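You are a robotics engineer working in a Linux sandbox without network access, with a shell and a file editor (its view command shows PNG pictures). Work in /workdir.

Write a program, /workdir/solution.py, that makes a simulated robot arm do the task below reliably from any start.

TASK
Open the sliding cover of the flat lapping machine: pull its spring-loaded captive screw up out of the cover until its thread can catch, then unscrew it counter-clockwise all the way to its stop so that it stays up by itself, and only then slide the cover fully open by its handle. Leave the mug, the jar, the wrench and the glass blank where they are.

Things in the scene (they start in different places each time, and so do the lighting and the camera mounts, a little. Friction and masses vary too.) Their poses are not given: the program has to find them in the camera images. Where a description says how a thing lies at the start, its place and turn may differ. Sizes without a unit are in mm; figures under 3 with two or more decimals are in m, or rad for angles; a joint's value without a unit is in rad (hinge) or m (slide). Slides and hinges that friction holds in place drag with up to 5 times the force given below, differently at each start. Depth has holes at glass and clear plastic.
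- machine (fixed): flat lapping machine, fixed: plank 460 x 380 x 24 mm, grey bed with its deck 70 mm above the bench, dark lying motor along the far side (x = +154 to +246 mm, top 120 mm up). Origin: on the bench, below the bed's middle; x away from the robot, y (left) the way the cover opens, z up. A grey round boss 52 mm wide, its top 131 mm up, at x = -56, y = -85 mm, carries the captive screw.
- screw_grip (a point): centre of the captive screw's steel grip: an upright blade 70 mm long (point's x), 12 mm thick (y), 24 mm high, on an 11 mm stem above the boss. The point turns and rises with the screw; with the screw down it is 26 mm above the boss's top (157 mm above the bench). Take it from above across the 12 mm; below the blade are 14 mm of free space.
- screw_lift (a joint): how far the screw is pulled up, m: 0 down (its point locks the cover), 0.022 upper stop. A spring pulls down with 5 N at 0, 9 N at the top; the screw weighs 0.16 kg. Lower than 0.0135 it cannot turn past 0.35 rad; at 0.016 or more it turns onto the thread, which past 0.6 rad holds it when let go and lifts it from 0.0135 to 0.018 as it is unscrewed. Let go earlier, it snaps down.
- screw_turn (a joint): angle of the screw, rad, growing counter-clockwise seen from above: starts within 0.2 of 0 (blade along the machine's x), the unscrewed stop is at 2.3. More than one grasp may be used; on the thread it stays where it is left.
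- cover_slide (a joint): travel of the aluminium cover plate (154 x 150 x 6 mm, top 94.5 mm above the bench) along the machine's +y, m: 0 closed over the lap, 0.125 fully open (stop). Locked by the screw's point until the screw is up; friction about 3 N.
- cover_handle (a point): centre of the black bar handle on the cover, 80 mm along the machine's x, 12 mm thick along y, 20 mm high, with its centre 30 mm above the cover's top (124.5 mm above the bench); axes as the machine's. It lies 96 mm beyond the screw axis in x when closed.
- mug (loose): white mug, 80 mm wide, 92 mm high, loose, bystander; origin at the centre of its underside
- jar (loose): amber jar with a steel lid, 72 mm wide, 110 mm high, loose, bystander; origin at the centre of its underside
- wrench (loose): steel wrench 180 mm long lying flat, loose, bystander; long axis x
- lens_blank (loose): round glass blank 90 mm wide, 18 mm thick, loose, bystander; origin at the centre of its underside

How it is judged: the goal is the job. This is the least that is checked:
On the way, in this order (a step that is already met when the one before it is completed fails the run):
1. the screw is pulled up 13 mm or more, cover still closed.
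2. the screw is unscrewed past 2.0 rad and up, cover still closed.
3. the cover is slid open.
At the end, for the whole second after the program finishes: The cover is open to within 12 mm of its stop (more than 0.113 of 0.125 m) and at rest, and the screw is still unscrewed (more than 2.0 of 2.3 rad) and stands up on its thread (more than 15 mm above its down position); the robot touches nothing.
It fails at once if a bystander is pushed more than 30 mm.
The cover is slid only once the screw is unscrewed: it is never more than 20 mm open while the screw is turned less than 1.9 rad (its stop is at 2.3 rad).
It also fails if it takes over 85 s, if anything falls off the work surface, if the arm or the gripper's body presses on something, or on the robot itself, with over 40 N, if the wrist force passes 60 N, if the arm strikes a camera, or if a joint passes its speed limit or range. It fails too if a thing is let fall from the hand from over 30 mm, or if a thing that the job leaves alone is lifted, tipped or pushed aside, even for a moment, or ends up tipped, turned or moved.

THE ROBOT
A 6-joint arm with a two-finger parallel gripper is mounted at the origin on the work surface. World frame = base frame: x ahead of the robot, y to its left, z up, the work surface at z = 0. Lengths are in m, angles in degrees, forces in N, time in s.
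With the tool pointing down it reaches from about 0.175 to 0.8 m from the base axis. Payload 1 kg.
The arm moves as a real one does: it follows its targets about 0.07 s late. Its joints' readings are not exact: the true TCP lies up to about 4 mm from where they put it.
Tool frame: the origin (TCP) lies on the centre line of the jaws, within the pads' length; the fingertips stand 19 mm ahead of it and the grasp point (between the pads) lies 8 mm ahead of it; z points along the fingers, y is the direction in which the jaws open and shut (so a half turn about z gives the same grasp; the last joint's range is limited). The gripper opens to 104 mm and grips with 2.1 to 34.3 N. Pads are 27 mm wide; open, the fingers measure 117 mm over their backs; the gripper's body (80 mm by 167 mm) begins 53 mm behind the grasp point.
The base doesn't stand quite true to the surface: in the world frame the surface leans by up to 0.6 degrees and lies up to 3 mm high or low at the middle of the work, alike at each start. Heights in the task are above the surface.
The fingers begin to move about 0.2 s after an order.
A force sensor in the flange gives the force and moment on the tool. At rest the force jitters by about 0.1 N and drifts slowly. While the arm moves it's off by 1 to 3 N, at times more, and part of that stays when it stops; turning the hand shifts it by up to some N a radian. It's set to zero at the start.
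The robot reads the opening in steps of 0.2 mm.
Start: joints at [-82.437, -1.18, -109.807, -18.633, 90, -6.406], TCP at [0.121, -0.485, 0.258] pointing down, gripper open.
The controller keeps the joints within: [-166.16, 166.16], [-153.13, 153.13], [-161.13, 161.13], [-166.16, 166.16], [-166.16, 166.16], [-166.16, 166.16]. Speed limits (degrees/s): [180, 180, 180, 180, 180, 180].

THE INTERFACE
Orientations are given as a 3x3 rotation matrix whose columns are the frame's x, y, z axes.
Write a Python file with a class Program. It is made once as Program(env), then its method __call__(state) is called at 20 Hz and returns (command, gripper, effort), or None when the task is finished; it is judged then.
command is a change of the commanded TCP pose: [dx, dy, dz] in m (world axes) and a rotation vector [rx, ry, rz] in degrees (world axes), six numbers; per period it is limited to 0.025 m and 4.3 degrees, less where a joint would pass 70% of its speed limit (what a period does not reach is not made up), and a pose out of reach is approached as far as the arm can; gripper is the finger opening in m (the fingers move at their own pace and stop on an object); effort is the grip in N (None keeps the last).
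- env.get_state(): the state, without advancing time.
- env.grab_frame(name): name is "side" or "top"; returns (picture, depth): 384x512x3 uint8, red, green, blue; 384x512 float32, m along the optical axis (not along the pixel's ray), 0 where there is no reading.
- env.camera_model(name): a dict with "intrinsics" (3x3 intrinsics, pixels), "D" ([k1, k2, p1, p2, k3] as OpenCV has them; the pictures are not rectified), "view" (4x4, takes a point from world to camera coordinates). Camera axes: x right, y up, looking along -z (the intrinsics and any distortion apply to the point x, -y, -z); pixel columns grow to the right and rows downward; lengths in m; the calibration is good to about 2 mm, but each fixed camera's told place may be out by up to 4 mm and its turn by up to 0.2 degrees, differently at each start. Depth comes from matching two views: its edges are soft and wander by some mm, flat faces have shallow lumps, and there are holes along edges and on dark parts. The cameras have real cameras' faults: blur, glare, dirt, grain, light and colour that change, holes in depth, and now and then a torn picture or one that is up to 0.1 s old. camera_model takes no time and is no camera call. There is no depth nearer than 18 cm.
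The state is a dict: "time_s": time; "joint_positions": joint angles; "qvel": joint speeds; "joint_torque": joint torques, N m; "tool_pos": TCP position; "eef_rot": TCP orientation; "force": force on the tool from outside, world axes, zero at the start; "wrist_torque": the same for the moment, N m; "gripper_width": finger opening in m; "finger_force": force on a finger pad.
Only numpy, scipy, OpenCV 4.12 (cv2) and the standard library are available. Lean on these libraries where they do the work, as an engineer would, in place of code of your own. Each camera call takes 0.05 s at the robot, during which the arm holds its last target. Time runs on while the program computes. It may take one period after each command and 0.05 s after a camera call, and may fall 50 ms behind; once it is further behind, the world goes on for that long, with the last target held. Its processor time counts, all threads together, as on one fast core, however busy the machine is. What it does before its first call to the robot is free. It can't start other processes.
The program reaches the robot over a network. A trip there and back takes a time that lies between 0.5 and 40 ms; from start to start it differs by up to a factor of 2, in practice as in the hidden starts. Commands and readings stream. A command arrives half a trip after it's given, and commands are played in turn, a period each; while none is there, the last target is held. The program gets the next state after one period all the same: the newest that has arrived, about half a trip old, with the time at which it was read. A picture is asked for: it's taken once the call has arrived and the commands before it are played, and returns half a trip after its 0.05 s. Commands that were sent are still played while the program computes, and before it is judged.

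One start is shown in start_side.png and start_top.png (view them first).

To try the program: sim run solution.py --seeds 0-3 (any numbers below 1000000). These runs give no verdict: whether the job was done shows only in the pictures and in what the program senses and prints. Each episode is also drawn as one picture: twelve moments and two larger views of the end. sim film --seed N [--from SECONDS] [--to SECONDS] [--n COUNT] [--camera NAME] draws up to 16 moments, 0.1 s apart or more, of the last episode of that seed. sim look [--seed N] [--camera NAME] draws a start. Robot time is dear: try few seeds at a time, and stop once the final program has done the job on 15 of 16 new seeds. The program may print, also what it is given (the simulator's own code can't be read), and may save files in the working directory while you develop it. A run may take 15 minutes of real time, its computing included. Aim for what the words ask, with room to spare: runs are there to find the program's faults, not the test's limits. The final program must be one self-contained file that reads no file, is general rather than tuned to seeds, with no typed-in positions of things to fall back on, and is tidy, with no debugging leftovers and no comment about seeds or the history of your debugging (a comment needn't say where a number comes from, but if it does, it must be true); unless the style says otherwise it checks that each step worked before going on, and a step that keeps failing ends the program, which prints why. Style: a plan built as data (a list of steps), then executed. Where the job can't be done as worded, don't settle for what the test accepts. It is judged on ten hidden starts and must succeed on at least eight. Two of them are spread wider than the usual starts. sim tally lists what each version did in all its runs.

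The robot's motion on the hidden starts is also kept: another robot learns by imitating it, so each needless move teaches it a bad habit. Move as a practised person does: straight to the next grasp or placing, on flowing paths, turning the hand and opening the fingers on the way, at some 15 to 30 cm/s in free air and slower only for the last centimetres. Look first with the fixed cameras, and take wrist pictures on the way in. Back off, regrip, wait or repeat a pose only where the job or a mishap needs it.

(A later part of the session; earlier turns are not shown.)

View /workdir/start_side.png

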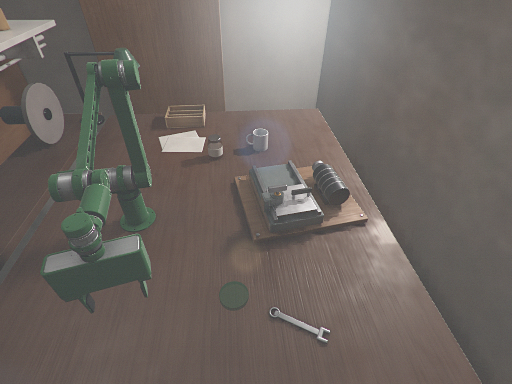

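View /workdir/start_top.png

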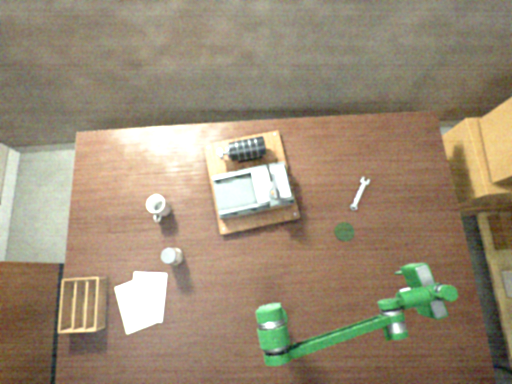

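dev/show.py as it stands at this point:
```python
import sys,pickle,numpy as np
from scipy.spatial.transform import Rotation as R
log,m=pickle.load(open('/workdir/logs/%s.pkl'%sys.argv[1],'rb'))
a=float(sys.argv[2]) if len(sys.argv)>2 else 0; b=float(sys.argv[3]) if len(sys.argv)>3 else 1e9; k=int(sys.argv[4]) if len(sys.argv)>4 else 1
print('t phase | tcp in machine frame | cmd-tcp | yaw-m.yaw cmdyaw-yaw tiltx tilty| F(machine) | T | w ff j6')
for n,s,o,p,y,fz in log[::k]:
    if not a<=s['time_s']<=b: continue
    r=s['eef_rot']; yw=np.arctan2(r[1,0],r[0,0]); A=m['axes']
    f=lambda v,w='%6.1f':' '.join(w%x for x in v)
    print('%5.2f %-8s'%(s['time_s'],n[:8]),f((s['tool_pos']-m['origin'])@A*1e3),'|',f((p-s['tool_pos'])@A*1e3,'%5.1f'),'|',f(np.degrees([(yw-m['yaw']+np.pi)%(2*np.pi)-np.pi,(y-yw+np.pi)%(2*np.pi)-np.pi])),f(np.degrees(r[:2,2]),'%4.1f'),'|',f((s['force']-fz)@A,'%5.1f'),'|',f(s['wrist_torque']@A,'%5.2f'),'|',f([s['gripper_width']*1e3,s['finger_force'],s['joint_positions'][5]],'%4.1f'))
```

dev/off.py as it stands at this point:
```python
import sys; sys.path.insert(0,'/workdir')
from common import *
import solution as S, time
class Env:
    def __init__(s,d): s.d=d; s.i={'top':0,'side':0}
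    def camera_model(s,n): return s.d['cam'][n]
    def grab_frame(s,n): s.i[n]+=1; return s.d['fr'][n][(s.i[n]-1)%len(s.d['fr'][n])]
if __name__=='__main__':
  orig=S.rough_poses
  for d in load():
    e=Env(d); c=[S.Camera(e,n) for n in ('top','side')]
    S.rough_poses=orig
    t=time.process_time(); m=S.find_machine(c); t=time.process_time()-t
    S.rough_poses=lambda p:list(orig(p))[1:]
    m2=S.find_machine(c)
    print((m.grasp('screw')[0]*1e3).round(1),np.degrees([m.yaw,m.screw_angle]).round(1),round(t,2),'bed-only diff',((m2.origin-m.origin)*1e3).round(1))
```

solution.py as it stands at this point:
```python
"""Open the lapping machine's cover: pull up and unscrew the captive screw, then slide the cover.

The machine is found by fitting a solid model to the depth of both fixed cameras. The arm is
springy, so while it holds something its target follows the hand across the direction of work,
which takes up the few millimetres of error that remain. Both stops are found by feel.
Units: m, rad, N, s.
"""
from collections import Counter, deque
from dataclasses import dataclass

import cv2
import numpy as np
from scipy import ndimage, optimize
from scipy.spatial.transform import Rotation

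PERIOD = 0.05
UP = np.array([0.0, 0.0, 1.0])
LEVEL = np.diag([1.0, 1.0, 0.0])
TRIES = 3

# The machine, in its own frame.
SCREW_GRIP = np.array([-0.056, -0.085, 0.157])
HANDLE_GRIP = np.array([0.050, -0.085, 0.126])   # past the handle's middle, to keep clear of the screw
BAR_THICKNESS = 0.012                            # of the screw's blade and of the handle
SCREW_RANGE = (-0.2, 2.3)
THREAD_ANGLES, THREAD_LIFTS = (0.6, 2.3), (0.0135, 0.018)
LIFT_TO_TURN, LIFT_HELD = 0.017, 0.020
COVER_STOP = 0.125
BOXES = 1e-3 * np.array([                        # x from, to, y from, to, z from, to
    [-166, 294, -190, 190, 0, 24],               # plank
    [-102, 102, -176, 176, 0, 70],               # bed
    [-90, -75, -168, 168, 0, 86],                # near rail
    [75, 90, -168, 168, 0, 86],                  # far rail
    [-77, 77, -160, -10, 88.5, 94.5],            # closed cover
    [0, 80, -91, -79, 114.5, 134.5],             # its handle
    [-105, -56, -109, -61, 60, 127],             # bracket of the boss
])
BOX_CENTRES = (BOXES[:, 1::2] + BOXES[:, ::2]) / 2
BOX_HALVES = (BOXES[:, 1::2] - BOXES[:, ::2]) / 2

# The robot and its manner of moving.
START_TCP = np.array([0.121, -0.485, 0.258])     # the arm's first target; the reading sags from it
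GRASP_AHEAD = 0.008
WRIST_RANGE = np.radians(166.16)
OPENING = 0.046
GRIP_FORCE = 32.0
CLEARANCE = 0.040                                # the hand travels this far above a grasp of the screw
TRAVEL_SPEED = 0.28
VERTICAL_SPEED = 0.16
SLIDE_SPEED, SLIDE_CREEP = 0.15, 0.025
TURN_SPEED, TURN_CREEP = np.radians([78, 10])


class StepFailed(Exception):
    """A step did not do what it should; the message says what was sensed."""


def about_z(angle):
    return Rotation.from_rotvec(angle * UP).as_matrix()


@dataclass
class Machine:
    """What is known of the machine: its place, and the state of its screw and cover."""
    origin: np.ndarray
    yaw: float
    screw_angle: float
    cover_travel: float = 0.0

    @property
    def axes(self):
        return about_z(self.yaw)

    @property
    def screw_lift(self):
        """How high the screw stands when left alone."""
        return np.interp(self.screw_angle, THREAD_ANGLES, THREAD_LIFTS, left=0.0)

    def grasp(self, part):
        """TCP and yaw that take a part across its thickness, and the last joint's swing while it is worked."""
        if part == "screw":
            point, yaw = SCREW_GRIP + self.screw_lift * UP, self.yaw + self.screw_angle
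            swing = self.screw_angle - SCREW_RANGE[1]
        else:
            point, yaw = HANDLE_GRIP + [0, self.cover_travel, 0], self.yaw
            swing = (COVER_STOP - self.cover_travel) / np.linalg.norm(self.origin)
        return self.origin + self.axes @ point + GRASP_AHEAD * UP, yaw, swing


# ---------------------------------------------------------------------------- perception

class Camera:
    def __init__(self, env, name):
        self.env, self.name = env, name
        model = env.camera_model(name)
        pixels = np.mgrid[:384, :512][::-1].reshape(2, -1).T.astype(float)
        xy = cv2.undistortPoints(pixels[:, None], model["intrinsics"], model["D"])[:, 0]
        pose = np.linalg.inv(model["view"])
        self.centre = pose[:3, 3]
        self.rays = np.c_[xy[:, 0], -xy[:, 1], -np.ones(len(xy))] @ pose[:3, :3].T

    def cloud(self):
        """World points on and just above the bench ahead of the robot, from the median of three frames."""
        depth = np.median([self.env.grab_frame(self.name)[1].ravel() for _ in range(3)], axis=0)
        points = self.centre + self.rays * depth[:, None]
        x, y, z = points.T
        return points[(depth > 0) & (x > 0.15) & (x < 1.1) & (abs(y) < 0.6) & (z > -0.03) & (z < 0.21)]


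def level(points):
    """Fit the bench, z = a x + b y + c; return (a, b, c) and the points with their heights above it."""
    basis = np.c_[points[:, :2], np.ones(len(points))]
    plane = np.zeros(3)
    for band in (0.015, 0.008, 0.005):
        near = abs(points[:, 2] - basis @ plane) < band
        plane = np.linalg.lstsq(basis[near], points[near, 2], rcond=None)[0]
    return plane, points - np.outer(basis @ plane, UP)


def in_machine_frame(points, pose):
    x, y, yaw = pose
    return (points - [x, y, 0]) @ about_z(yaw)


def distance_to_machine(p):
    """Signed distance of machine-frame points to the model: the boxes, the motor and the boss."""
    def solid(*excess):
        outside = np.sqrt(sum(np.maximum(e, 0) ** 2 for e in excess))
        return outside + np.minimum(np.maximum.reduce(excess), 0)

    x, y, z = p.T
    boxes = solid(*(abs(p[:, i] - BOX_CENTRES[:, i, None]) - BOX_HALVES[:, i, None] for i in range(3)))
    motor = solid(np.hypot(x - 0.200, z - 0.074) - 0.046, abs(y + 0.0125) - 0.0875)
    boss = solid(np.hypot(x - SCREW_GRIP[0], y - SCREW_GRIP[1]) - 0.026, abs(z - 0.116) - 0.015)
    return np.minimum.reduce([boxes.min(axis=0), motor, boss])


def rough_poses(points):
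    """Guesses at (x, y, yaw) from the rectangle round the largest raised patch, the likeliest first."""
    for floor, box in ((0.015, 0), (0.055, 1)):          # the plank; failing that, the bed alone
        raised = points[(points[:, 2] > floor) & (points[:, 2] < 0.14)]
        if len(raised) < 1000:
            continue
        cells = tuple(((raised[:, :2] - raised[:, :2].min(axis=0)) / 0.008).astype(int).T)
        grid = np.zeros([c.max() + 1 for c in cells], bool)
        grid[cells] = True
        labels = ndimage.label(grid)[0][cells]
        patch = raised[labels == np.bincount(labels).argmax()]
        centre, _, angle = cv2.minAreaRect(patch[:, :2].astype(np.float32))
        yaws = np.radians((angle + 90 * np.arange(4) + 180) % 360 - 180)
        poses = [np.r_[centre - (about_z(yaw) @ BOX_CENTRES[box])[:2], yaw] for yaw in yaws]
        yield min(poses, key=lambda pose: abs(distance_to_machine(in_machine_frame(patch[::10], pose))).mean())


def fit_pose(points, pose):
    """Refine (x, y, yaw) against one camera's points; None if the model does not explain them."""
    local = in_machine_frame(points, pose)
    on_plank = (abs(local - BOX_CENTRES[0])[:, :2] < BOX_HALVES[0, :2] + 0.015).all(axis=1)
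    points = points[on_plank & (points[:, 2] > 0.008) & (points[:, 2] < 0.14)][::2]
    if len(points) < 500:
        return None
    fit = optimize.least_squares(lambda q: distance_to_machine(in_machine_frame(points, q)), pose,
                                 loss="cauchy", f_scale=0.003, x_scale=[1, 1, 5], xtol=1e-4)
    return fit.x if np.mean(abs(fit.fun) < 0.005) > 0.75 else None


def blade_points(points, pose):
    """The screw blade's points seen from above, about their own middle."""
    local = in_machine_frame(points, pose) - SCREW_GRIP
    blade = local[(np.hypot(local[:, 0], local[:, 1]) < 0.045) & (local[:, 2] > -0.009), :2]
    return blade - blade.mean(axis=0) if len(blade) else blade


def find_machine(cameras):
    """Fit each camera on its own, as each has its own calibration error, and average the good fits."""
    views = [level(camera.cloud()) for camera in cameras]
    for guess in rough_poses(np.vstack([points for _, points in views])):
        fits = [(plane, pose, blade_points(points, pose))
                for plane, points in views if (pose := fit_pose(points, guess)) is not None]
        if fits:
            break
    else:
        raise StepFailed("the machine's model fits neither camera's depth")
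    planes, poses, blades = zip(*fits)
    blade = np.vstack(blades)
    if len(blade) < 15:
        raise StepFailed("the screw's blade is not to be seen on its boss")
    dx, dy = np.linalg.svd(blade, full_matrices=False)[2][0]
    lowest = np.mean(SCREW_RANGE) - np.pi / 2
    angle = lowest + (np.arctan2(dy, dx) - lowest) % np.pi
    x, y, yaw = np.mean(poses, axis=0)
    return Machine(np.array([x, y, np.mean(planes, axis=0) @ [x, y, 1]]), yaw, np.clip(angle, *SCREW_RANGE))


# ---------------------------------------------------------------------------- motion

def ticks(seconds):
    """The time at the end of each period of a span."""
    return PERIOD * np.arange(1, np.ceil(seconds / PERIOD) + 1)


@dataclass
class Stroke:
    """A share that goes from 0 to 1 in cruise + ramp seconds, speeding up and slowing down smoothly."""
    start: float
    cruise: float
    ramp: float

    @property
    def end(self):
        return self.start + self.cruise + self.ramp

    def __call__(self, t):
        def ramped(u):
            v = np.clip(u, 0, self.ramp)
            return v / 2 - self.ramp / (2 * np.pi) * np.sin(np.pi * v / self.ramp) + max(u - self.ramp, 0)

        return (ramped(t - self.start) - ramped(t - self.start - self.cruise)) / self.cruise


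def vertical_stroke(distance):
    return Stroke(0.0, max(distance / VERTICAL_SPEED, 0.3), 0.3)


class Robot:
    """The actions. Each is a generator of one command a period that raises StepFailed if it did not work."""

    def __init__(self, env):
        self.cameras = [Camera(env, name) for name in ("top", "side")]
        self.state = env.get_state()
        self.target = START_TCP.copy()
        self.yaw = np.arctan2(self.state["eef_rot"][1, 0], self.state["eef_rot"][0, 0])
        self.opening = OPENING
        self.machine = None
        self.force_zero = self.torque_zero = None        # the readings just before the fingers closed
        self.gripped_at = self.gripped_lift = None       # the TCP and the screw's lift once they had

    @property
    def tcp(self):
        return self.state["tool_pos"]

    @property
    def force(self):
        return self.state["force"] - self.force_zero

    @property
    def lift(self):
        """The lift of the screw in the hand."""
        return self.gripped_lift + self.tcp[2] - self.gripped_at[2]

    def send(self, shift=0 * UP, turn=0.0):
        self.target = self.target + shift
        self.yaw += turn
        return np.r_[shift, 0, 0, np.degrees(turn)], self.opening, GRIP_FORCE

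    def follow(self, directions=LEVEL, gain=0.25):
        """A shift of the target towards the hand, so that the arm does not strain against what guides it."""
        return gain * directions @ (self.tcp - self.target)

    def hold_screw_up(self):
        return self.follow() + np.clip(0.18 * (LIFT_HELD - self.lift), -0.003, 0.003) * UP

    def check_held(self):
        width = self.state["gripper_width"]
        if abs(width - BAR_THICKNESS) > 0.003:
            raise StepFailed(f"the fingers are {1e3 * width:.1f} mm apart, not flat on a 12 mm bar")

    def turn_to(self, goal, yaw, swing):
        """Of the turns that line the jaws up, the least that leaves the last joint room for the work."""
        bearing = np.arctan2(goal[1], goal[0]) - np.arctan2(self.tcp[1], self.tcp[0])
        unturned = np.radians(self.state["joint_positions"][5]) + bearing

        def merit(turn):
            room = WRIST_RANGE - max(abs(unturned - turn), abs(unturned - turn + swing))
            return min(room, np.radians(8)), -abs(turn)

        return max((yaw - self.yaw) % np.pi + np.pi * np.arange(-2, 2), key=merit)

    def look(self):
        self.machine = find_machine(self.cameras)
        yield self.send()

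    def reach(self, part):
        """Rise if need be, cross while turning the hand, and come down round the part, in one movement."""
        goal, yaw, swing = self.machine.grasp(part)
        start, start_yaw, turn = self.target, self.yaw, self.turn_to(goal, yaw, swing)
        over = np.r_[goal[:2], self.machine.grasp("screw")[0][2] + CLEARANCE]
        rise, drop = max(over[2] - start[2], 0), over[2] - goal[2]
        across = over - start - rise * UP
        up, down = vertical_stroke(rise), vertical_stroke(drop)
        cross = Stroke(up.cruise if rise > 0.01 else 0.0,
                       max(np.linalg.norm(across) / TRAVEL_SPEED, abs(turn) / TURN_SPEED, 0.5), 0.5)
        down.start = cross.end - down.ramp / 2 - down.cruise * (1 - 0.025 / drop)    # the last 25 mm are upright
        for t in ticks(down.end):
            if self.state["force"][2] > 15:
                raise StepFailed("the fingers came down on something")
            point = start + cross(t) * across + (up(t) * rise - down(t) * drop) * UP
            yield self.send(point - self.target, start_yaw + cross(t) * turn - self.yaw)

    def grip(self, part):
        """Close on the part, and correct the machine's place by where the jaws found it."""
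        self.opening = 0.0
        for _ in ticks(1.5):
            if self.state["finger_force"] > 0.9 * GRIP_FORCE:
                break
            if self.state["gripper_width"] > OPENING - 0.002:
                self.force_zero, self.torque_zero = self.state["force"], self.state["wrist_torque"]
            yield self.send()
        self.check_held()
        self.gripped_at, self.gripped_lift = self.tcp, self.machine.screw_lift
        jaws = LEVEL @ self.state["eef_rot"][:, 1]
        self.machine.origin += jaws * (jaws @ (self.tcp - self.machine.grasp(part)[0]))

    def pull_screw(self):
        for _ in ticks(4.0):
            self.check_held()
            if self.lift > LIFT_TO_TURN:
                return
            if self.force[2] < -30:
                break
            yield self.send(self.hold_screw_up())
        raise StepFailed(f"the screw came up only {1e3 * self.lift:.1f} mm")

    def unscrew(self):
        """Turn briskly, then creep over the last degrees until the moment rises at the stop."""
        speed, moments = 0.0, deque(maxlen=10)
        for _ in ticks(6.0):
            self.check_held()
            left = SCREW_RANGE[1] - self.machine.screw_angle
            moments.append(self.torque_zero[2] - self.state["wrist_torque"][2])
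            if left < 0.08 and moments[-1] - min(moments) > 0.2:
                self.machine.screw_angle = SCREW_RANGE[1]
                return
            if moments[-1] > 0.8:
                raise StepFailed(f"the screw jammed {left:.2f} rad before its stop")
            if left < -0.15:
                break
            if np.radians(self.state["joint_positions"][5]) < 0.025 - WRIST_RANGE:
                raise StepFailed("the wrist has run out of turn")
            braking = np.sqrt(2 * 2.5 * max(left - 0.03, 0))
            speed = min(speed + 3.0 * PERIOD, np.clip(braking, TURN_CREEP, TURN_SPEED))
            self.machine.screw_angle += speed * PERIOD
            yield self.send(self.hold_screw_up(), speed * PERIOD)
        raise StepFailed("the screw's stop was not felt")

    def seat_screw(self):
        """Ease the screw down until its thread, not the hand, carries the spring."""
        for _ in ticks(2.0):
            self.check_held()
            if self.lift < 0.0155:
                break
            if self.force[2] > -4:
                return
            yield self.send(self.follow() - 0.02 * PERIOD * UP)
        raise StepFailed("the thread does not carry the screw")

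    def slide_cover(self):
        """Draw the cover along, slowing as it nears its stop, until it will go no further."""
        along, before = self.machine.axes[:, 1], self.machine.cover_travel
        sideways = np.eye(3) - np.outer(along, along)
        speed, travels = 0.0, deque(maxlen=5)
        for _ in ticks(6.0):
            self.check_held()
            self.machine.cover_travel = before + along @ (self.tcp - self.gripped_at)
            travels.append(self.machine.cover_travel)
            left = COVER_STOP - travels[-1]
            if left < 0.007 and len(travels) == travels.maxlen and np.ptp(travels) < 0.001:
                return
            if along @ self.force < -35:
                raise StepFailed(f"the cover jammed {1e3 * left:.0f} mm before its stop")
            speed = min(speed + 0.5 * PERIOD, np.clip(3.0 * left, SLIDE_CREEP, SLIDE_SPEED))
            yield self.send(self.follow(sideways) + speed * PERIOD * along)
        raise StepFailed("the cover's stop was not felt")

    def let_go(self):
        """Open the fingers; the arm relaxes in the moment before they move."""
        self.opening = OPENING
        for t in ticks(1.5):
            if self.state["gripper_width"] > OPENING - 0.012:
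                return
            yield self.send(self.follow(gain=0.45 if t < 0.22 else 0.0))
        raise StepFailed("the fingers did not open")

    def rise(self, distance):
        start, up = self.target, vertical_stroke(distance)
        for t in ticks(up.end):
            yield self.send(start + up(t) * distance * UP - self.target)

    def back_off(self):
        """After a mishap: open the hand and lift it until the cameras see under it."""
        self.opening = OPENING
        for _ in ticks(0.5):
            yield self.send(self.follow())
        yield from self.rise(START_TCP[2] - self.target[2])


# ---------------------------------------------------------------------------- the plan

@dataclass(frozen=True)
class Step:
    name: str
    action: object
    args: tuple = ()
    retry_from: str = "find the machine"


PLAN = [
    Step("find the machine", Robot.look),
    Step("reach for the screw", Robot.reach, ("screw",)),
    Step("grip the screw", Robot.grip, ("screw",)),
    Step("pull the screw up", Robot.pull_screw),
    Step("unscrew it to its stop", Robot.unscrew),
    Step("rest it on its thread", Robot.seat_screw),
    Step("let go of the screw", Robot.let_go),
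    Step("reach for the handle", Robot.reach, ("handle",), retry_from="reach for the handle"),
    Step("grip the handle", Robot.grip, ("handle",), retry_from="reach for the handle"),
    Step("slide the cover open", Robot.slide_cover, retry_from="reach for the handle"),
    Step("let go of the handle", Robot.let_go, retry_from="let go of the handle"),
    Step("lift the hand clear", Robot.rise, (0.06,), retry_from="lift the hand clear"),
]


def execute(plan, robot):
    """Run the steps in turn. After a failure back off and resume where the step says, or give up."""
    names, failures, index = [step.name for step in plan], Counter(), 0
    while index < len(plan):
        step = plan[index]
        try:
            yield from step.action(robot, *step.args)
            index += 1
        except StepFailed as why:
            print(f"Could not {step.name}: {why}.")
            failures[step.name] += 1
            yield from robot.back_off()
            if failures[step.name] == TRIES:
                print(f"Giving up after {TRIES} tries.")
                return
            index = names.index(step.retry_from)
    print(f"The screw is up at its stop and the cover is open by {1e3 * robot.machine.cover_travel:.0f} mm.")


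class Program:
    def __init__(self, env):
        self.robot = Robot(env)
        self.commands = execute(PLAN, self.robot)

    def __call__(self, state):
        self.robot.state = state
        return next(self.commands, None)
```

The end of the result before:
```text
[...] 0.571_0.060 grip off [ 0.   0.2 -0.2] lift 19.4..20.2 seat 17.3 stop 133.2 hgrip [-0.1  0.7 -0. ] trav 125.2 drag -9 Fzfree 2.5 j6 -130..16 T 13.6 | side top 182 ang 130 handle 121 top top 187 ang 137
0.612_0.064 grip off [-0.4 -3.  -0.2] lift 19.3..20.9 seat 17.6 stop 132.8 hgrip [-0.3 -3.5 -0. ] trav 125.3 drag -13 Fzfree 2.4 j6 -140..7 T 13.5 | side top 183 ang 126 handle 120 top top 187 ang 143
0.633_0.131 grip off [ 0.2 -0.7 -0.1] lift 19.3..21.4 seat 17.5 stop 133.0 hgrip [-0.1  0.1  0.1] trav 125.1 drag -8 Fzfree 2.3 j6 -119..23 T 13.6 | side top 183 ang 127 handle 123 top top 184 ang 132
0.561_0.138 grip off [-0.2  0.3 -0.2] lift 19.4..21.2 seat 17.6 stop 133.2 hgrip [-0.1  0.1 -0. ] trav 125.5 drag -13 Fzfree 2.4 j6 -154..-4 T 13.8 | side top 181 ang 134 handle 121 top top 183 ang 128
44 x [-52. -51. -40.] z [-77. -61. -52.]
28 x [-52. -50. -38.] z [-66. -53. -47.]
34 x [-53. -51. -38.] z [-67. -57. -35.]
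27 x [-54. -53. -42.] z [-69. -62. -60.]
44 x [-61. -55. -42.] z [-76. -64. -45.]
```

```bash
cd /workdir; python3 dev/show.py 0.633_0.131 3.5 8.2 2; python3 dev/show.py 0.633_0.131 10.4 13.2 2;  python3 dev/show.py 0.591_0.050 3.5 7.8 3
```

View /workdir/pics/ends.png

```text
t phase | tcp in machine frame | cmd-tcp | yaw-m.yaw cmdyaw-yaw tiltx tilty| F(machine) | T | w ff j6
 3.57 reach     -56.2  -84.5  180.8 |   0.2  -0.5 -12.4 |    6.5   -0.2  0.1 -0.0 |   6.5  -0.4   1.0 | -0.01 -0.17  0.04 | 46.0  0.0  9.3
 3.67 reach     -56.4  -85.1  169.9 |   0.4   0.1  -4.8 |    6.5   -0.1 -0.0 -0.1 |   5.0  -0.7  -0.6 |  0.00 -0.17  0.04 | 46.0  0.0  9.3
 3.77 grip      -56.2  -85.7  165.3 |   0.2   0.7  -0.3 |    6.4   -0.1 -0.0 -0.1 |   0.0   0.0   0.0 |  0.00 -0.16  0.04 | 46.0  0.0  9.2
 3.87 grip      -55.6  -86.4  165.0 |  -0.4   1.4  -0.0 |    6.3    0.0  0.1 -0.1 |   0.0   0.0   0.0 |  0.01 -0.16  0.04 | 46.0  0.0  9.2
 3.97 grip      -55.7  -85.9  165.0 |  -0.3   0.9  -0.0 |    6.3    0.0  0.1  0.1 |   0.0   0.0   0.0 |  0.04 -0.16  0.04 | 46.0  0.0  9.2
 4.07 grip      -55.7  -86.3  164.9 |  -0.3   1.3   0.1 |    6.4   -0.0  0.1 -0.1 |  -0.2  -0.2  -0.2 | -0.00 -0.17  0.04 | 28.3  0.0  9.2
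 4.17 pull_scr  -55.8  -85.7  164.9 |  -0.2   0.5   3.1 |    6.6   -0.3  0.1  0.1 |   0.7  -0.7   0.3 |  0.01 -0.29  0.05 | 11.9 31.9  9.0
 4.27 pull_scr  -55.9  -85.7  165.2 |   0.0   0.3   8.8 |    6.6   -0.2 -0.0  0.1 |  10.9   3.1  -8.6 |  0.59 -2.34  0.05 | 11.9 31.9  9.0
 4.37 pull_scr  -55.8  -85.7  169.5 |  -0.1   0.2  10.3 |    6.6   -0.2 -0.1  0.1 |  11.1   3.6  -8.9 |  0.62 -2.44  0.05 | 11.9 31.9  9.0
 4.47 pull_scr  -55.8  -85.7  174.9 |  -0.1   0.1   9.0 |    6.6   -0.2 -0.1  0.2 |  11.6   3.8  -9.5 |  0.66 -2.56  0.04 | 11.9 31.9  9.0
 4.57 pull_scr  -55.8  -85.7  179.0 |  -0.0   0.0   7.4 |    6.6   -0.2 -0.1  0.2 |  12.2   4.5 -10.1 |  0.72 -2.68  0.04 | 11.9 32.0  9.0
 4.67 pull_scr  -55.8  -85.7  181.5 |  -0.0   0.0   6.3 |    6.6   -0.2 -0.2  0.2 |  13.3   4.2 -10.6 |  0.76 -2.79  0.05 | 11.9 32.0  9.0
 4.77 unscrew   -55.8  -85.7  182.9 |  -0.0   0.0   5.7 |    6.6    1.1 -0.2  0.2 |  13.6   3.8 -10.1 |  0.78 -2.86  0.05 | 11.9 32.0  9.0
 4.87 unscrew   -55.7  -85.7  183.7 |  -0.0   0.0   5.4 |    7.5    3.1 -0.2  0.2 |  14.1   5.0 -10.0 |  0.78 -2.92 -0.02 | 11.9 32.0  8.0
 4.97 unscrew   -55.7  -85.8  184.2 |  -0.0   0.1   5.2 |   10.3    5.1 -0.2  0.1 |  13.3   4.2 -10.9 |  0.76 -2.94 -0.02 | 11.9 32.0  5.3
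 5.07 unscrew   -55.7  -86.0  184.5 |  -0.0   0.2   5.1 |   14.8    7.1 -0.2  0.1 |  13.8   5.1 -11.5 |  0.78 -2.96 -0.01 | 11.9 32.0  0.8
 5.17 unscrew   -55.6  -86.2  184.7 |  -0.1   0.3   5.0 |   20.9    8.7 -0.2  0.0 |  15.4   4.9 -11.3 |  0.80 -2.99 -0.01 | 11.9 32.0 -5.4
 5.27 unscrew   -55.5  -86.5  184.8 |  -0.1   0.3   4.9 |   28.4    9.0 -0.2  0.0 |  16.6   4.6 -10.6 |  0.83 -3.02 -0.02 | 11.9 32.0 -12.9
 5.37 unscrew   -55.3  -86.8  184.9 |  -0.2   0.4   4.8 |   36.2    9.0 -0.2 -0.0 |  14.9   5.5 -10.9 |  0.84 -3.07 -0.00 | 11.9 32.0 -20.7
 5.47 unscrew   -55.1  -87.1  185.0 |  -0.2   0.4   4.7 |   44.0    9.0 -0.2 -0.0 |  16.4   5.3 -11.4 |  0.88 -3.12 -0.01 | 11.9 32.0 -28.5
 5.57 unscrew   -54.9  -87.4  185.2 |  -0.3   0.4   4.4 |   51.7    9.0 -0.1  0.0 |  18.0   7.3 -10.3 |  0.93 -3.17 -0.00 | 11.9 32.0 -36.3
 5.67 unscrew   -54.6  -87.6  185.4 |  -0.3   0.4   4.0 |   59.5    9.1 -0.1  0.0 |  18.8   6.8 -10.3 |  0.95 -3.24 -0.00 | 11.9 32.0 -44.1
 5.77 unscrew   -54.3  -87.8  185.7 |  -0.4   0.3   3.5 |   67.3    9.1 -0.1  0.1 |  18.9   7.5 -10.4 |  0.97 -3.26 -0.01 | 11.9 32.0 -52.0
 5.87 unscrew   -54.0  -87.9  185.9 |  -0.4   0.3   3.0 |   75.1    9.1 -0.0  0.1 |  18.8   8.1 -11.4 |  1.00 -3.27 -0.01 | 11.9 32.0 -59.8
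 5.97 unscrew   -53.7  -88.0  186.2 |  -0.4   0.2   2.3 |   82.9    9.1  0.1  0.1 |  19.6   9.0 -11.9 |  1.01 -3.27 -0.00 | 11.9 32.0 -67.6
 6.07 unscrew   -53.3  -88.1  186.4 |  -0.5   0.2   1.6 |   90.7    9.1  0.1  0.1 |  19.4  10.2 -11.1 |  1.01 -3.24  0.00 | 11.9 31.9 -75.4
 6.17 unscrew   -53.0  -88.1  186.2 |  -0.5   0.1   1.2 |   98.5    9.1  0.1  0.2 |  18.3  11.0 -11.3 |  1.04 -3.17 -0.01 | 11.9 31.9 -83.2
 6.27 unscrew   -52.6  -88.0  185.9 |  -0.5   0.0   1.2 |  106.3    8.8  0.2  0.2 |  17.8  11.1 -10.6 |  1.09 -3.12 -0.02 | 11.9 31.9 -91.1
 6.37 unscrew   -52.3  -87.9  185.5 |  -0.5  -0.1   1.3 |  113.9    7.4  0.2  0.2 |  17.0  12.4 -10.1 |  1.12 -3.09 -0.01 | 11.9 31.9 -98.6
 6.47 unscrew   -52.0  -87.8  185.3 |  -0.5  -0.1   1.4 |  120.2    5.7  0.2  0.2 |  17.0  11.9 -11.0 |  1.15 -3.06 -0.01 | 11.9 32.0 -105.0
 6.57 unscrew   -51.8  -87.7  185.0 |  -0.4  -0.1   1.6 |  125.1    3.9  0.1  0.2 |  16.7  13.8  -9.9 |  1.15 -3.02 -0.00 | 11.9 32.0 -109.8
 6.67 unscrew   -51.7  -87.6  184.8 |  -0.3  -0.1   1.9 |  128.3    2.0  0.1  0.2 |  16.2  13.1  -9.9 |  1.16 -2.91  0.00 | 11.9 32.0 -113.1
 6.77 unscrew   -51.6  -87.5  184.6 |  -0.2  -0.1   2.1 |  130.1    1.3  0.1  0.2 |  15.3  13.3 -10.0 |  1.13 -2.79  0.00 | 11.9 32.0 -114.8
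 6.87 unscrew   -51.5  -87.5  184.5 |  -0.2  -0.1   2.4 |  131.1    1.2  0.1  0.2 |  15.0  13.2 -10.0 |  1.12 -2.74 -0.00 | 11.9 32.0 -115.9
 6.97 unscrew   -51.5  -87.5  184.5 |  -0.1  -0.1   2.5 |  132.1    1.2  0.0  0.2 |  15.2  13.3 -10.1 |  1.13 -2.74 -0.01 | 11.9 32.0 -116.9
 7.07 seat_scr  -51.5  -87.5  184.5 |  -0.1  -0.0   1.6 |  133.0    0.8  0.0  0.2 |  14.5  13.1 -10.1 |  1.14 -2.77 -0.23 | 11.9 32.0 -117.7
 7.17 seat_scr  -51.4  -87.4  184.0 |  -0.1  -0.0   0.1 |  133.5    0.4 -0.0  0.2 |  13.2  12.9  -9.6 |  1.06 -2.48 -0.38 | 11.9 32.0 -118.2
 7.27 seat_scr  -51.3  -87.4  182.8 |  -0.1  -0.0  -0.7 |  133.5    0.3 -0.0  0.2 |   7.7  11.4  -4.6 |  0.75 -1.38 -0.39 | 11.9 32.0 -118.3
 7.37 let_go    -51.1  -87.4  182.4 |  -0.1  -0.0  -0.3 |  133.6    0.3  0.0  0.2 |   2.1   9.4   1.2 |  0.40 -0.16 -0.39 | 11.9 32.0 -118.3
 7.47 let_go    -51.1  -87.4  182.4 |  -0.0  -0.0  -0.3 |  133.7    0.2  0.1  0.2 |   1.5   9.7   1.0 |  0.45 -0.07 -0.43 | 11.9 32.0 -118.4
 7.57 let_go    -51.1  -88.6  181.9 |  -0.1   1.2   0.2 |  134.4   -0.5  0.0 -0.2 |   0.4   8.6   0.6 |  0.25 -0.18  0.14 | 18.1  0.0 -119.1
 7.67 reach     -51.6  -88.1  181.5 |   0.4   0.6   0.8 |  134.3   -0.5 -0.0 -0.0 |   0.0   8.8  -0.1 |  0.26 -0.14  0.11 | 40.0  0.0 -119.0
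 7.77 reach     -51.7  -87.8  181.4 |   0.5   0.4   4.4 |  134.3   -0.5 -0.0 -0.0 |   0.3   8.5   0.3 |  0.27 -0.16  0.12 | 45.4  0.0 -119.0
 7.87 reach     -53.1  -88.2  181.4 |   2.0   0.8  14.5 |  134.2   -0.3 -0.5 -0.0 |   0.8   9.2  -0.4 |  0.29 -0.14  0.11 | 46.0  0.0 -118.9
 7.97 reach     -52.7  -88.2  190.7 |   1.6   0.8  18.5 |  134.1   -0.3 -0.4  0.0 |   0.0   9.6  -0.9 |  0.30 -0.15  0.11 | 46.0  0.0 -118.8
 8.07 reach     -51.9  -87.9  204.8 |   1.4   0.5  14.5 |  134.1   -1.0 -0.2 -0.0 |   0.1   7.5  -0.7 |  0.27 -0.15  0.11 | 46.0  0.0 -118.7
 8.17 reach     -51.0  -87.7  216.2 |   2.5   0.3   6.6 |  133.4   -3.1 -0.1 -0.0 |   0.3   7.3   0.2 |  0.26 -0.15  0.11 | 46.0  0.0 -118.0
t phase | tcp in machine frame | cmd-tcp | yaw-m.yaw cmdyaw-yaw tiltx tilty| F(machine) | T | w ff j6
10.47 reach      49.8  -85.6  136.1 |   0.2  -0.1  -2.1 |    0.1   -0.1  0.0 -0.1 |  -0.3  -0.7  -0.1 | -0.02 -0.15  0.04 | 46.0  0.0 13.1
10.57 grip       50.1  -85.7  134.7 |  -0.0  -0.0  -0.7 |    0.1   -0.1  0.1 -0.1 |   0.0   0.0   0.0 | -0.01 -0.16  0.04 | 46.0  0.0 13.1
10.67 grip       50.3  -85.8  134.7 |  -0.2   0.1  -0.7 |    0.1   -0.1  0.1 -0.1 |   0.0   0.0   0.0 | -0.02 -0.16  0.04 | 46.0  0.0 13.1
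10.77 grip       50.1  -85.9  134.3 |  -0.0   0.2  -0.3 |    0.1   -0.1  0.1 -0.0 |   0.0   0.1  -0.0 | -0.02 -0.15  0.04 | 39.8  0.0 13.1
10.87 grip       50.0  -86.0  134.0 |   0.1   0.3   0.0 |    0.1   -0.1  0.0 -0.0 |  -0.4   0.4   0.3 | -0.01 -0.15  0.04 | 14.9  0.0 13.0
10.97 slide_co   49.9  -84.9  134.0 |   0.1   2.9  -0.0 |    0.4   -0.4  0.1  0.1 |   1.1   0.6   1.6 | -0.01 -0.14  0.04 | 11.9 32.0 12.8
11.07 slide_co   49.9  -84.8  133.9 |   0.0  11.6   0.1 |    0.3   -0.3  0.0 -0.3 |  -5.4  -4.7   7.1 | -0.64  0.92  0.27 | 11.9 32.0 13.0
11.17 slide_co   49.9  -79.9  133.9 |   0.0  20.4   0.1 |    0.2   -0.2 -0.1 -0.5 | -10.2  -8.9   9.0 | -1.01  1.52  0.42 | 11.9 32.1 13.6
11.27 slide_co   49.9  -67.6  133.8 |   0.0  23.2   0.1 |    0.2   -0.2 -0.2 -0.5 | -11.0  -8.7   9.4 | -1.08  1.66  0.44 | 11.9 32.1 14.6
11.37 slide_co   49.8  -52.5  133.7 |   0.1  23.1   0.1 |    0.2   -0.2 -0.2 -0.4 | -12.8  -8.3   8.6 | -1.07  1.68  0.43 | 11.9 32.1 15.9
11.47 slide_co   49.8  -37.3  133.7 |   0.1  22.8   0.1 |    0.2   -0.2 -0.2 -0.4 | -10.9  -8.3   8.1 | -1.09  1.68  0.41 | 11.9 32.1 17.1
11.57 slide_co   49.7  -22.0  133.6 |   0.1  22.6   0.1 |    0.2   -0.2 -0.2 -0.4 | -11.8  -8.8   8.0 | -1.09  1.71  0.40 | 11.9 32.1 18.3
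11.67 slide_co   49.6   -6.8  133.5 |   0.1  21.9   0.1 |    0.2   -0.2 -0.2 -0.4 | -10.7  -7.8   8.3 | -1.11  1.70  0.39 | 11.9 32.0 19.5
11.77 slide_co   49.6    8.1  133.5 |   0.1  17.7   0.1 |    0.3   -0.3 -0.1 -0.4 | -10.2  -7.9   7.5 | -1.06  1.56  0.36 | 11.9 32.0 20.6
11.87 slide_co   49.5   19.9  133.4 |   0.1  12.8   0.1 |    0.3   -0.3 -0.1 -0.3 |  -9.7  -7.9   7.9 | -1.00  1.39  0.34 | 11.9 32.0 21.5
11.97 slide_co   49.5   27.6  133.4 |   0.1   9.3   0.1 |    0.3   -0.3 -0.1 -0.3 |  -9.0  -7.2   8.0 | -0.96  1.34  0.32 | 11.9 32.0 22.1
12.07 slide_co   49.4   32.4  133.4 |   0.1   7.2   0.1 |    0.3   -0.3 -0.1 -0.3 |  -8.7  -6.6   7.0 | -0.96  1.31  0.33 | 11.9 32.0 22.4
12.17 slide_co   49.4   35.5  133.3 |   0.0   6.7   0.0 |    0.3   -0.3 -0.1 -0.3 |  -8.7  -6.8   7.7 | -0.95  1.31  0.33 | 11.9 32.0 22.7
12.27 slide_co   49.4   38.0  133.3 |   0.0   6.7   0.0 |    0.3   -0.3 -0.1 -0.3 |  -8.8  -6.6   7.0 | -0.98  1.32  0.34 | 11.9 32.0 22.9
12.37 slide_co   49.4   40.1  133.3 |   0.0   7.1   0.0 |    0.3   -0.3 -0.1 -0.4 | -10.3  -9.6   9.2 | -1.34  1.63  0.33 | 11.9 32.0 23.1
12.47 slide_co   49.5   40.2  133.2 |  -0.0   9.5   0.1 |    0.2   -0.2 -0.3 -0.7 | -17.6 -14.9  12.8 | -2.16  2.74  0.33 | 11.9 32.1 23.2
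12.57 let_go     49.6   40.3  133.1 |  -0.1   5.8   0.2 |    0.1   -0.1 -0.4 -1.0 | -23.4 -19.5  16.8 | -3.00  3.77  0.28 | 11.9 32.1 23.4
12.67 let_go     49.5   40.2  133.2 |   0.0   1.8   0.1 |    0.1   -0.1 -0.4 -0.7 | -17.7 -12.9  12.5 | -2.00  2.81  0.30 | 11.9 32.0 23.3
12.77 let_go     49.5   40.0  133.2 |   0.1   1.1   0.0 |    0.2   -0.2 -0.1 -0.3 |  -9.6  -5.1   8.4 | -1.02  1.56  0.24 | 11.9 31.9 23.1
12.87 let_go     49.5   40.4  132.7 |   0.0   0.7   0.6 |   -0.0    0.0 -0.0 -0.1 |   0.2  -0.0  -0.3 | -0.04 -0.15  0.05 | 29.7  0.0 23.3
12.97 rise       49.4   40.7  132.7 |   0.1   0.4   1.9 |    0.0   -0.0 -0.0  0.1 |  -0.1   0.1   0.2 | -0.02 -0.15  0.04 | 44.0  0.0 23.2
13.07 rise       49.2   40.3  132.5 |   0.3   0.8  10.1 |    0.0   -0.0 -0.1 -0.0 |   0.4   0.3   0.1 |  0.01 -0.19  0.04 | 45.8  0.0 23.2
13.17 rise       47.8   39.6  136.0 |   1.7   1.5  21.3 |    0.0   -0.0 -0.5 -0.1 |   0.5   0.3  -1.9 | -0.01 -0.15  0.04 | 46.0  0.0 23.2
t phase | tcp in machine frame | cmd-tcp | yaw-m.yaw cmdyaw-yaw tiltx tilty| F(machine) | T | w ff j6
 3.62 grip      -55.5  -85.8  165.1 |  -0.5   0.8  -0.1 |    3.3    0.0  0.1  0.1 |   0.0   0.0   0.0 | -0.02 -0.01 -0.01 | 46.0  0.0 21.2
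 3.77 grip      -55.7  -85.9  164.9 |  -0.3   0.9   0.1 |    3.3   -0.0  0.0 -0.0 |  -0.5   0.7  -0.1 | -0.02  0.00 -0.02 | 28.3  0.0 21.2
 3.92 pull_scr  -55.2  -88.1  164.6 |  -0.4   1.8   6.4 |    3.5   -0.2 -0.1 -0.5 |  -2.9  -4.0   3.2 | -0.93  0.41 -0.03 | 11.9 32.0 21.0
 4.08 pull_scr  -55.3  -88.4  169.8 |  -0.2   0.9   9.9 |    3.5   -0.1 -0.2 -0.2 |   9.9   3.7  -9.1 |  0.59 -2.07 -0.01 | 11.9 32.0 20.9
 4.22 pull_scr  -55.2  -88.5  177.5 |  -0.1   0.4   7.2 |    3.5   -0.1 -0.1 -0.1 |   9.9   5.4  -9.9 |  0.87 -2.28 -0.01 | 11.9 32.0 20.8
 4.38 unscrew   -55.2  -88.5  181.7 |  -0.1   0.2   5.2 |    3.5    0.3 -0.1 -0.0 |  10.7   5.9 -10.6 |  1.02 -2.46 -0.01 | 11.9 32.0 20.8
 4.53 unscrew   -55.2  -88.5  183.4 |  -0.0   0.0   4.4 |    4.6    3.0 -0.1  0.0 |  10.6   6.4 -10.7 |  1.12 -2.56 -0.07 | 11.9 32.0 19.7
 4.67 unscrew   -55.2  -88.2  184.2 |   0.0  -0.1   3.9 |    9.4    6.0 -0.1  0.1 |  11.4   6.7 -10.5 |  1.17 -2.63 -0.07 | 11.9 32.0 14.9
 4.83 unscrew   -55.3  -87.8  184.4 |   0.1  -0.3   3.8 |   18.0    8.6 -0.1  0.2 |  10.9   8.0 -11.7 |  1.21 -2.65 -0.08 | 11.9 32.0  6.3
 4.97 unscrew   -55.5  -87.3  184.5 |   0.2  -0.4   3.7 |   29.3    8.9 -0.1  0.4 |   9.7   7.2 -12.6 |  1.37 -2.52 -0.08 | 11.9 32.0 -5.1
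 5.12 unscrew   -55.9  -86.7  184.5 |   0.3  -0.5   3.8 |   41.0    8.9 -0.1  0.4 |   9.6   6.6 -11.1 |  1.33 -2.35 -0.05 | 11.9 32.0 -16.7
 5.28 unscrew   -56.3  -86.3  184.4 |   0.4  -0.5   4.0 |   52.7    8.9 -0.1  0.4 |   8.2   7.4 -10.2 |  1.29 -2.22 -0.05 | 11.9 32.0 -28.4
 5.42 unscrew   -56.8  -85.9  184.2 |   0.5  -0.4   4.3 |   64.4    8.9 -0.2  0.4 |   5.9   6.8 -10.4 |  1.23 -2.00 -0.03 | 11.9 32.0 -40.0
 5.58 unscrew   -57.4  -85.6  184.2 |   0.5  -0.3   4.5 |   76.1    8.9 -0.3  0.4 |   3.9   5.8 -10.2 |  1.13 -1.74 -0.03 | 11.9 32.0 -51.6
 5.72 unscrew   -58.0  -85.5  184.2 |   0.6  -0.2   4.7 |   87.8    9.0 -0.4  0.5 |   4.4   4.3  -9.9 |  1.01 -1.45 -0.01 | 11.9 32.0 -63.3
 5.88 unscrew   -58.7  -85.5  184.2 |   0.6  -0.1   4.9 |   99.5    9.0 -0.4  0.4 |   4.0   2.7 -10.1 |  0.92 -1.36 -0.01 | 11.9 32.0 -74.9
 6.03 unscrew   -59.3  -85.7  184.2 |   0.6   0.1   5.1 |  111.1    8.0 -0.4  0.4 |   2.9   3.1  -9.9 |  0.86 -1.32  0.00 | 11.9 32.0 -86.5
 6.17 unscrew   -59.8  -85.9  184.3 |   0.6   0.2   5.2 |  120.9    5.5 -0.5  0.4 |   3.6   3.0 -10.6 |  0.84 -1.43  0.02 | 11.9 32.0 -96.3
 6.33 unscrew   -60.2  -86.1  184.6 |   0.4   0.2   4.9 |  127.3    2.7 -0.4  0.4 |   4.3   2.6 -11.2 |  0.88 -1.52  0.01 | 11.9 32.0 -102.7
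 6.47 unscrew   -60.3  -86.2  184.9 |   0.3   0.1   4.5 |  130.2    1.2 -0.4  0.4 |   5.2   2.9 -11.0 |  0.94 -1.66  0.03 | 11.9 32.0 -105.6
 6.62 unscrew   -60.4  -86.3  185.0 |   0.2   0.1   4.1 |  131.8    1.2 -0.3  0.4 |   6.0   2.5 -11.0 |  0.97 -1.80  0.02 | 11.9 32.0 -107.2
 6.78 seat_scr  -60.5  -86.3  185.0 |   0.1   0.1   2.9 |  133.1    0.9 -0.3  0.4 |   5.9   3.2 -10.8 |  0.95 -1.74 -0.30 | 11.9 32.0 -108.5
 6.92 seat_scr  -60.6  -86.4  184.4 |   0.1   0.1   0.5 |  133.6    0.4 -0.2  0.3 |   5.6   3.0  -9.7 |  0.90 -1.64 -0.49 | 11.9 32.0 -109.0
 7.08 seat_scr  -60.6  -86.4  182.6 |   0.0   0.0  -0.6 |  133.6    0.3 -0.1  0.3 |   1.8   0.8  -4.8 |  0.52 -0.81 -0.50 | 11.9 32.0 -109.0
 7.22 let_go    -60.5  -86.4  182.2 |  -0.0   0.0  -0.3 |  133.8    0.2  0.1  0.3 |  -5.3  -2.3   2.6 |  0.01  0.60 -0.52 | 11.9 32.1 -109.1
 7.38 let_go    -60.0  -87.5  181.9 |  -0.5   1.2   0.0 |  134.5   -0.5  0.0 -0.2 |  -4.0  -1.6  -0.2 | -0.04 -0.06  0.04 | 18.1  0.0 -109.8
 7.53 reach     -60.9  -86.4  181.5 |   0.4   0.0   1.6 |  134.4   -0.4  0.0 -0.0 |  -3.9  -0.8  -0.1 |  0.07 -0.00  0.04 | 44.0  0.0 -109.6
 7.67 reach     -62.3  -87.0  181.8 |   1.9   0.6  14.0 |  134.3   -0.4 -0.4  0.0 |  -3.5  -1.6  -1.3 |  0.03  0.01  0.04 | 46.0  0.0 -109.6
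```

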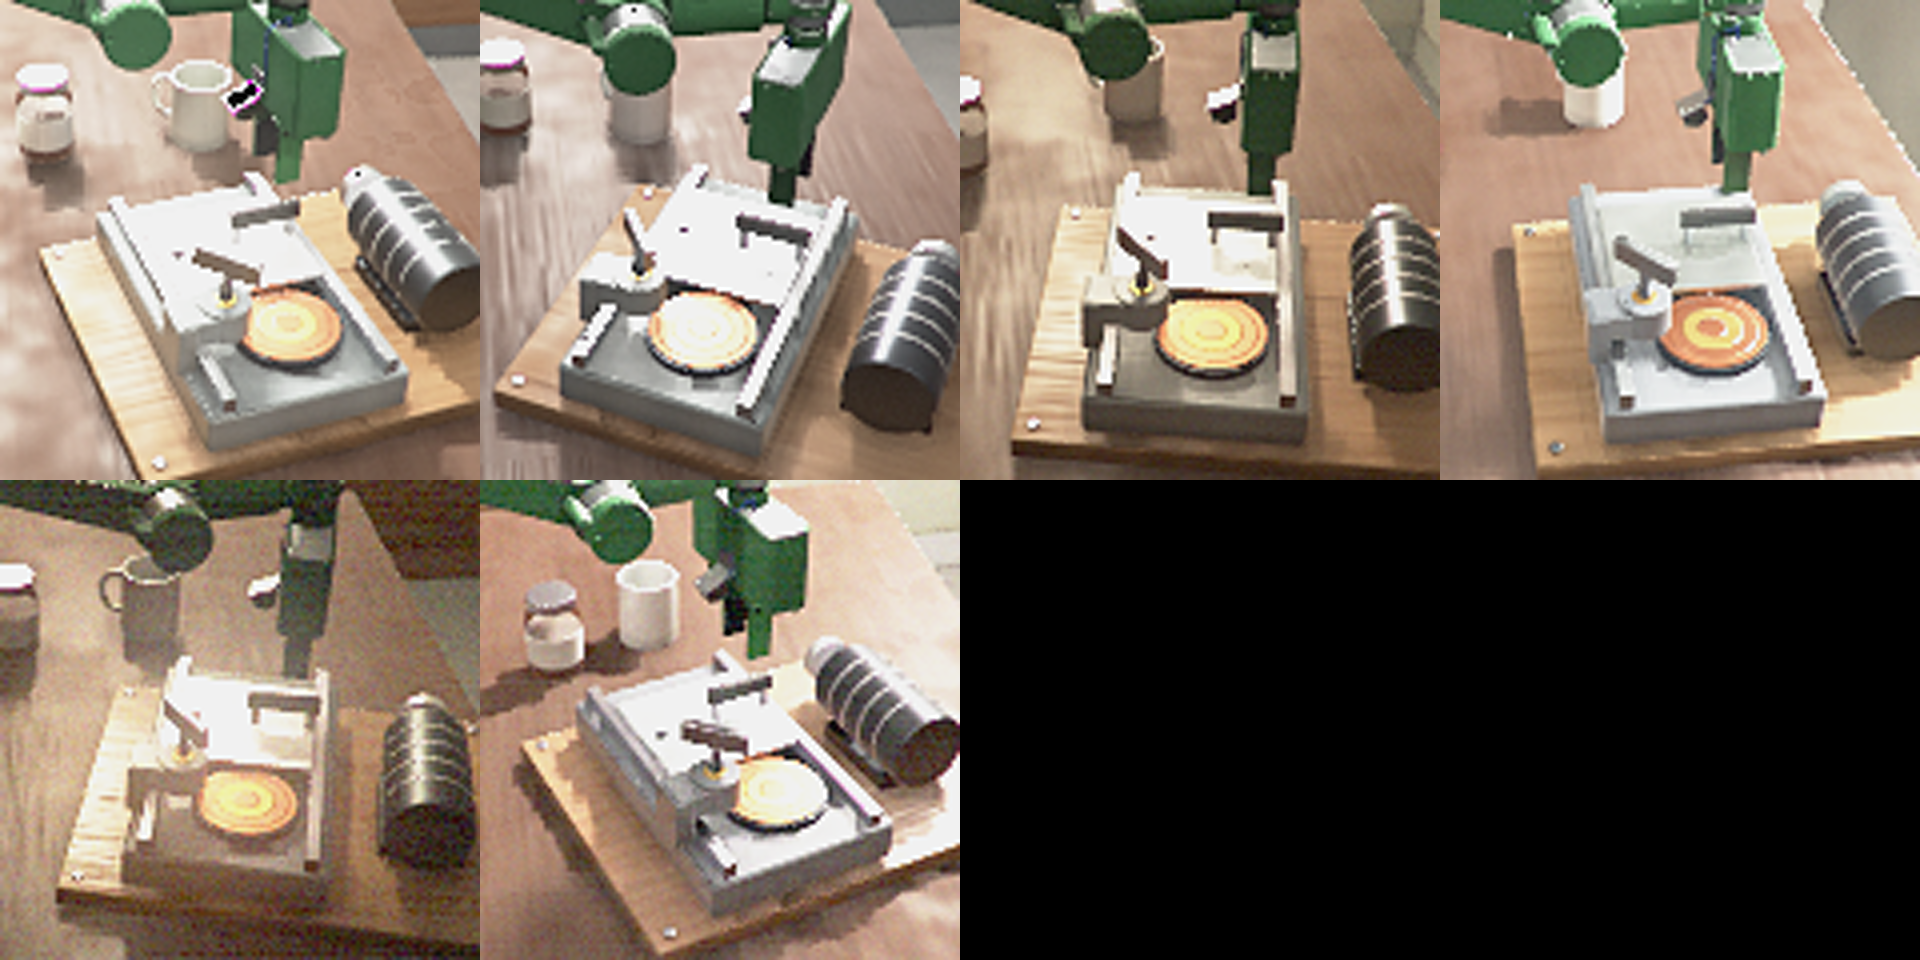

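```bash
cd /workdir; python3 - <<'E'
s=open('solution.py').read()
s=s.replace('''        speed, travels = 0.0, deque(maxlen=5)
''','''        speed, travels = 0.0, deque(maxlen=3)
''')
s=s.replace('''            if left < 0.007 and len(travels) == travels.maxlen and np.ptp(travels) < 0.001:
                return
            if along @ self.force < -35:''','''            if left < 0.005 and len(travels) == travels.maxlen and np.ptp(travels) < 0.0006:
                return
            if np.linalg.norm(self.force) > 40:''')
s=s.replace('''            yield self.send(self.follow(sideways) + speed * PERIOD * along)''','''            yield self.send((speed * along + GIVE * sideways @ self.force) * PERIOD)''')
s=s.replace('''SLIDE_SPEED, SLIDE_CREEP = 0.15, 0.025
''','''SLIDE_SPEED, SLIDE_CREEP = 0.15, 0.020
GIVE = 0.0005                                    # m/s per N of sideways force while sliding
''')
s=s.replace('''    def follow(self, directions=LEVEL, gain=0.25):
        """A shift of the target towards the hand, so that the arm does not strain against what guides it."""
        return gain * directions @ (self.tcp - self.target)''','''    def follow(self, gain=0.25):
        """A level shift of the target towards the hand, so that the arm does not strain against what it holds."""
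        return gain * LEVEL * (self.tcp - self.target)''')
s=s.replace("LEVEL = np.diag([1.0, 1.0, 0.0])","LEVEL = np.array([1.0, 1.0, 0.0])").replace('LEVEL @ self.state','LEVEL * self.state')
s=s.replace('''The arm is
springy, so while it holds something its target follows the hand across the direction of work,
which takes up the few millimetres of error that remain. Both stops are found by feel.''','''The few
millimetres of error that remain are taken up by giving way across the direction of work: on the
screw the target follows the springy arm (the force reading shifts as the hand turns), and on the
cover it yields to the force. Both stops are found by feel.''')
open('solution.py','w').write(s)
E
cd dev; cat > stress.py <<'E'
from off import *
rng=np.random.default_rng(0)
out=[];mug=[];sh=[]
for d in load():
    e=Env(d); c=[S.Camera(e,n) for n in ('top','side')]
    cl=[k.cloud() for k in c]
    views=[S.level(p) for p in cl]
    g=next(S.rough_poses(np.vstack([v[1] for v in views])))
    for _,P in views:
        p0=S.fit_pose(P,g)
        L=S.in_machine_frame(P,p0); k=(abs(L-S.BOX_CENTRES[0])[:,:2]<S.BOX_HALVES[0,:2]+0.015).all(1)&(P[:,2]>0.008)&(P[:,2]<0.14)
        sh.append(np.mean(abs(S.distance_to_machine(L[k]))<0.005))
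        for i in range(4):
            p=S.fit_pose(P,p0+rng.uniform(-1,1,3)*[0.06,0.06,0.25])
            out.append(-1 if p is None else np.linalg.norm((p-p0)*[1,1,0.1])*1e3)
    class Fake:
        def __init__(s,p): s.p=p
        def cloud(s): return s.p
    m0=S.find_machine([Fake(p) for p in cl])
    for i in range(3):
        ctr=m0.origin+m0.axes@[rng.uniform(-0.15,0.25),0.232,0]
        a=rng.uniform(0,6.3,500); M=ctr+np.c_[0.04*np.cos(a),0.04*np.sin(a),rng.uniform(0,0.092,500)]
        m=S.find_machine([Fake(np.vstack([p,M])) for p in cl]); mug.append(np.linalg.norm(m.grasp('screw')[0]-m0.grasp('screw')[0])*1e3)
out=np.array(out); print('share',np.min(sh),np.max(sh),'rejected',(out<0).sum(),'of',len(out),np.sort(out)[-12:].round(1)); print('mug touching',np.sort(mug)[-8:].round(1))
E
python3 stress.py
```

```text
Traceback (most recent call last):
  File "/workdir/dev/stress.py", line 23, in <module>
    m=S.find_machine([Fake(np.vstack([p,M])) for p in cl]); mug.append(np.linalg.norm(m.grasp('screw')[0]-m0.grasp('screw')[0])*1e3)
  File "/workdir/solution.py", line 185, in find_machine
    raise StepFailed("the machine's model fits neither camera's depth")
solution.StepFailed: the machine's model fits neither camera's depth
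```

```bash
cd /workdir; python3 - <<'E'
s=open('solution.py').read()
a=s.index('def rough_poses'); b=s.index('def fit_pose')
s=s[:a]+'''def height_templates():
    """The model's height map round its origin, for each of a full circle of yaws."""
    span, heights = CELL * np.arange(-TEMPLATE_HALF, TEMPLATE_HALF + 1), np.arange(0.0, 0.14, 0.01)
    grid = np.stack(np.meshgrid(span, span, heights, indexing="ij"), axis=-1)
    inside = distance_to_machine(grid.reshape(-1, 3)).reshape(grid.shape[:3]) < CELL / 2
    top = (inside * heights).max(axis=2).astype(np.float32)
    return {np.radians(yaw): ndimage.rotate(top, yaw, reshape=False, order=1) for yaw in range(-180, 180, 8)}


def rough_pose(points, templates):
    """The (x, y, yaw) at which the model's height map best matches the one seen."""
    corner = points[:, :2].min(axis=0)
    cells = np.round((points[:, :2] - corner) / CELL).astype(int)
    seen = np.zeros(cells.max(axis=0) + 1, np.float32)
    np.maximum.at(seen, tuple(cells.T), np.where(points[:, 2] < 0.14, points[:, 2], 0).astype(np.float32))
    seen = np.pad(seen, TEMPLATE_HALF)
    scores = {yaw: cv2.matchTemplate(seen, template, cv2.TM_CCOEFF) for yaw, template in templates.items()}
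    yaw = max(scores, key=lambda candidate: scores[candidate].max())
    return np.r_[corner + CELL * np.array(np.unravel_index(scores[yaw].argmax(), scores[yaw].shape)), yaw]


'''+s[b:]
a=s.index('def find_machine'); b=s.index('    planes, poses, blades')
s=s[:a]+'''def find_machine(cameras, templates):
    """Fit each camera on its own, as each has its own calibration error, and average the good fits."""
    views = [level(points) for camera in cameras if len(points := camera.cloud()) > 1000]
    if not views:
        raise StepFailed("neither camera gives depth of the bench")
    guess = rough_pose(np.vstack([points for _, points in views]), templates)
    fits = [(plane, pose, blade_points(points, pose))
            for plane, points in views if (pose := fit_pose(points, guess)) is not None]
    if not fits:
        raise StepFailed("the machine's model fits neither camera's depth")
'''+s[b:]
s=s.replace('''BOX_HALVES = (BOXES[:, 1::2] - BOXES[:, ::2]) / 2
''','''BOX_HALVES = (BOXES[:, 1::2] - BOXES[:, ::2]) / 2
CELL, TEMPLATE_HALF = 0.01, 35                   # height maps: cell size, cells from a template's middle to its edge
''')
s=s.replace('''        self.cameras = [Camera(env, name) for name in ("top", "side")]
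''','''        self.templates = height_templates()
        self.cameras = [Camera(env, name) for name in ("top", "side")]
''').replace("find_machine(self.cameras)","find_machine(self.cameras, self.templates)")
open('solution.py','w').write(s)
s=open('dev/stress.py').read()
s=s.replace("out=[];","T=S.height_templates();gs=[];one=[];ts=[];out=[];").replace("next(S.rough_poses(np.vstack([v[1] for v in views])))","S.rough_pose(np.vstack([v[1] for v in views]),T)").replace("for p in cl])","for p in cl],T)").replace("        L=S","        gs.append(abs(p0-g)*[1e3,1e3,57.3]); one.append(abs(p0-S.rough_pose(P,T))*[1e3,1e3,57.3])\n        L=S")
s=s.replace("    m0=S.find_machine([Fake(p) for p in cl],T)","    t=time.process_time(); m0=S.find_machine([Fake(p) for p in cl],T); ts.append(time.process_time()-t)")
s+="print('guess err',np.max(gs,0).round(1),'one camera',np.max(one,0).round(1),'time',np.max(ts))\n"
open('dev/stress.py','w').write(s)
E
cd dev; OMP_NUM_THREADS=1 python3 stress.py
```

```text
share 0.8656447249774571 0.9148497667859855 rejected 0 of 128 [1.1 1.1 1.1 1.1 1.2 1.2 1.2 1.3 1.4 1.5 1.5 1.7]
mug touching [0.6 0.6 0.6 0.7 0.7 0.8 0.8 0.9]
guess err [ 8.6 10.7  3.7] one camera [10.5 17.5  5. ] time 0.18159732700000042
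```

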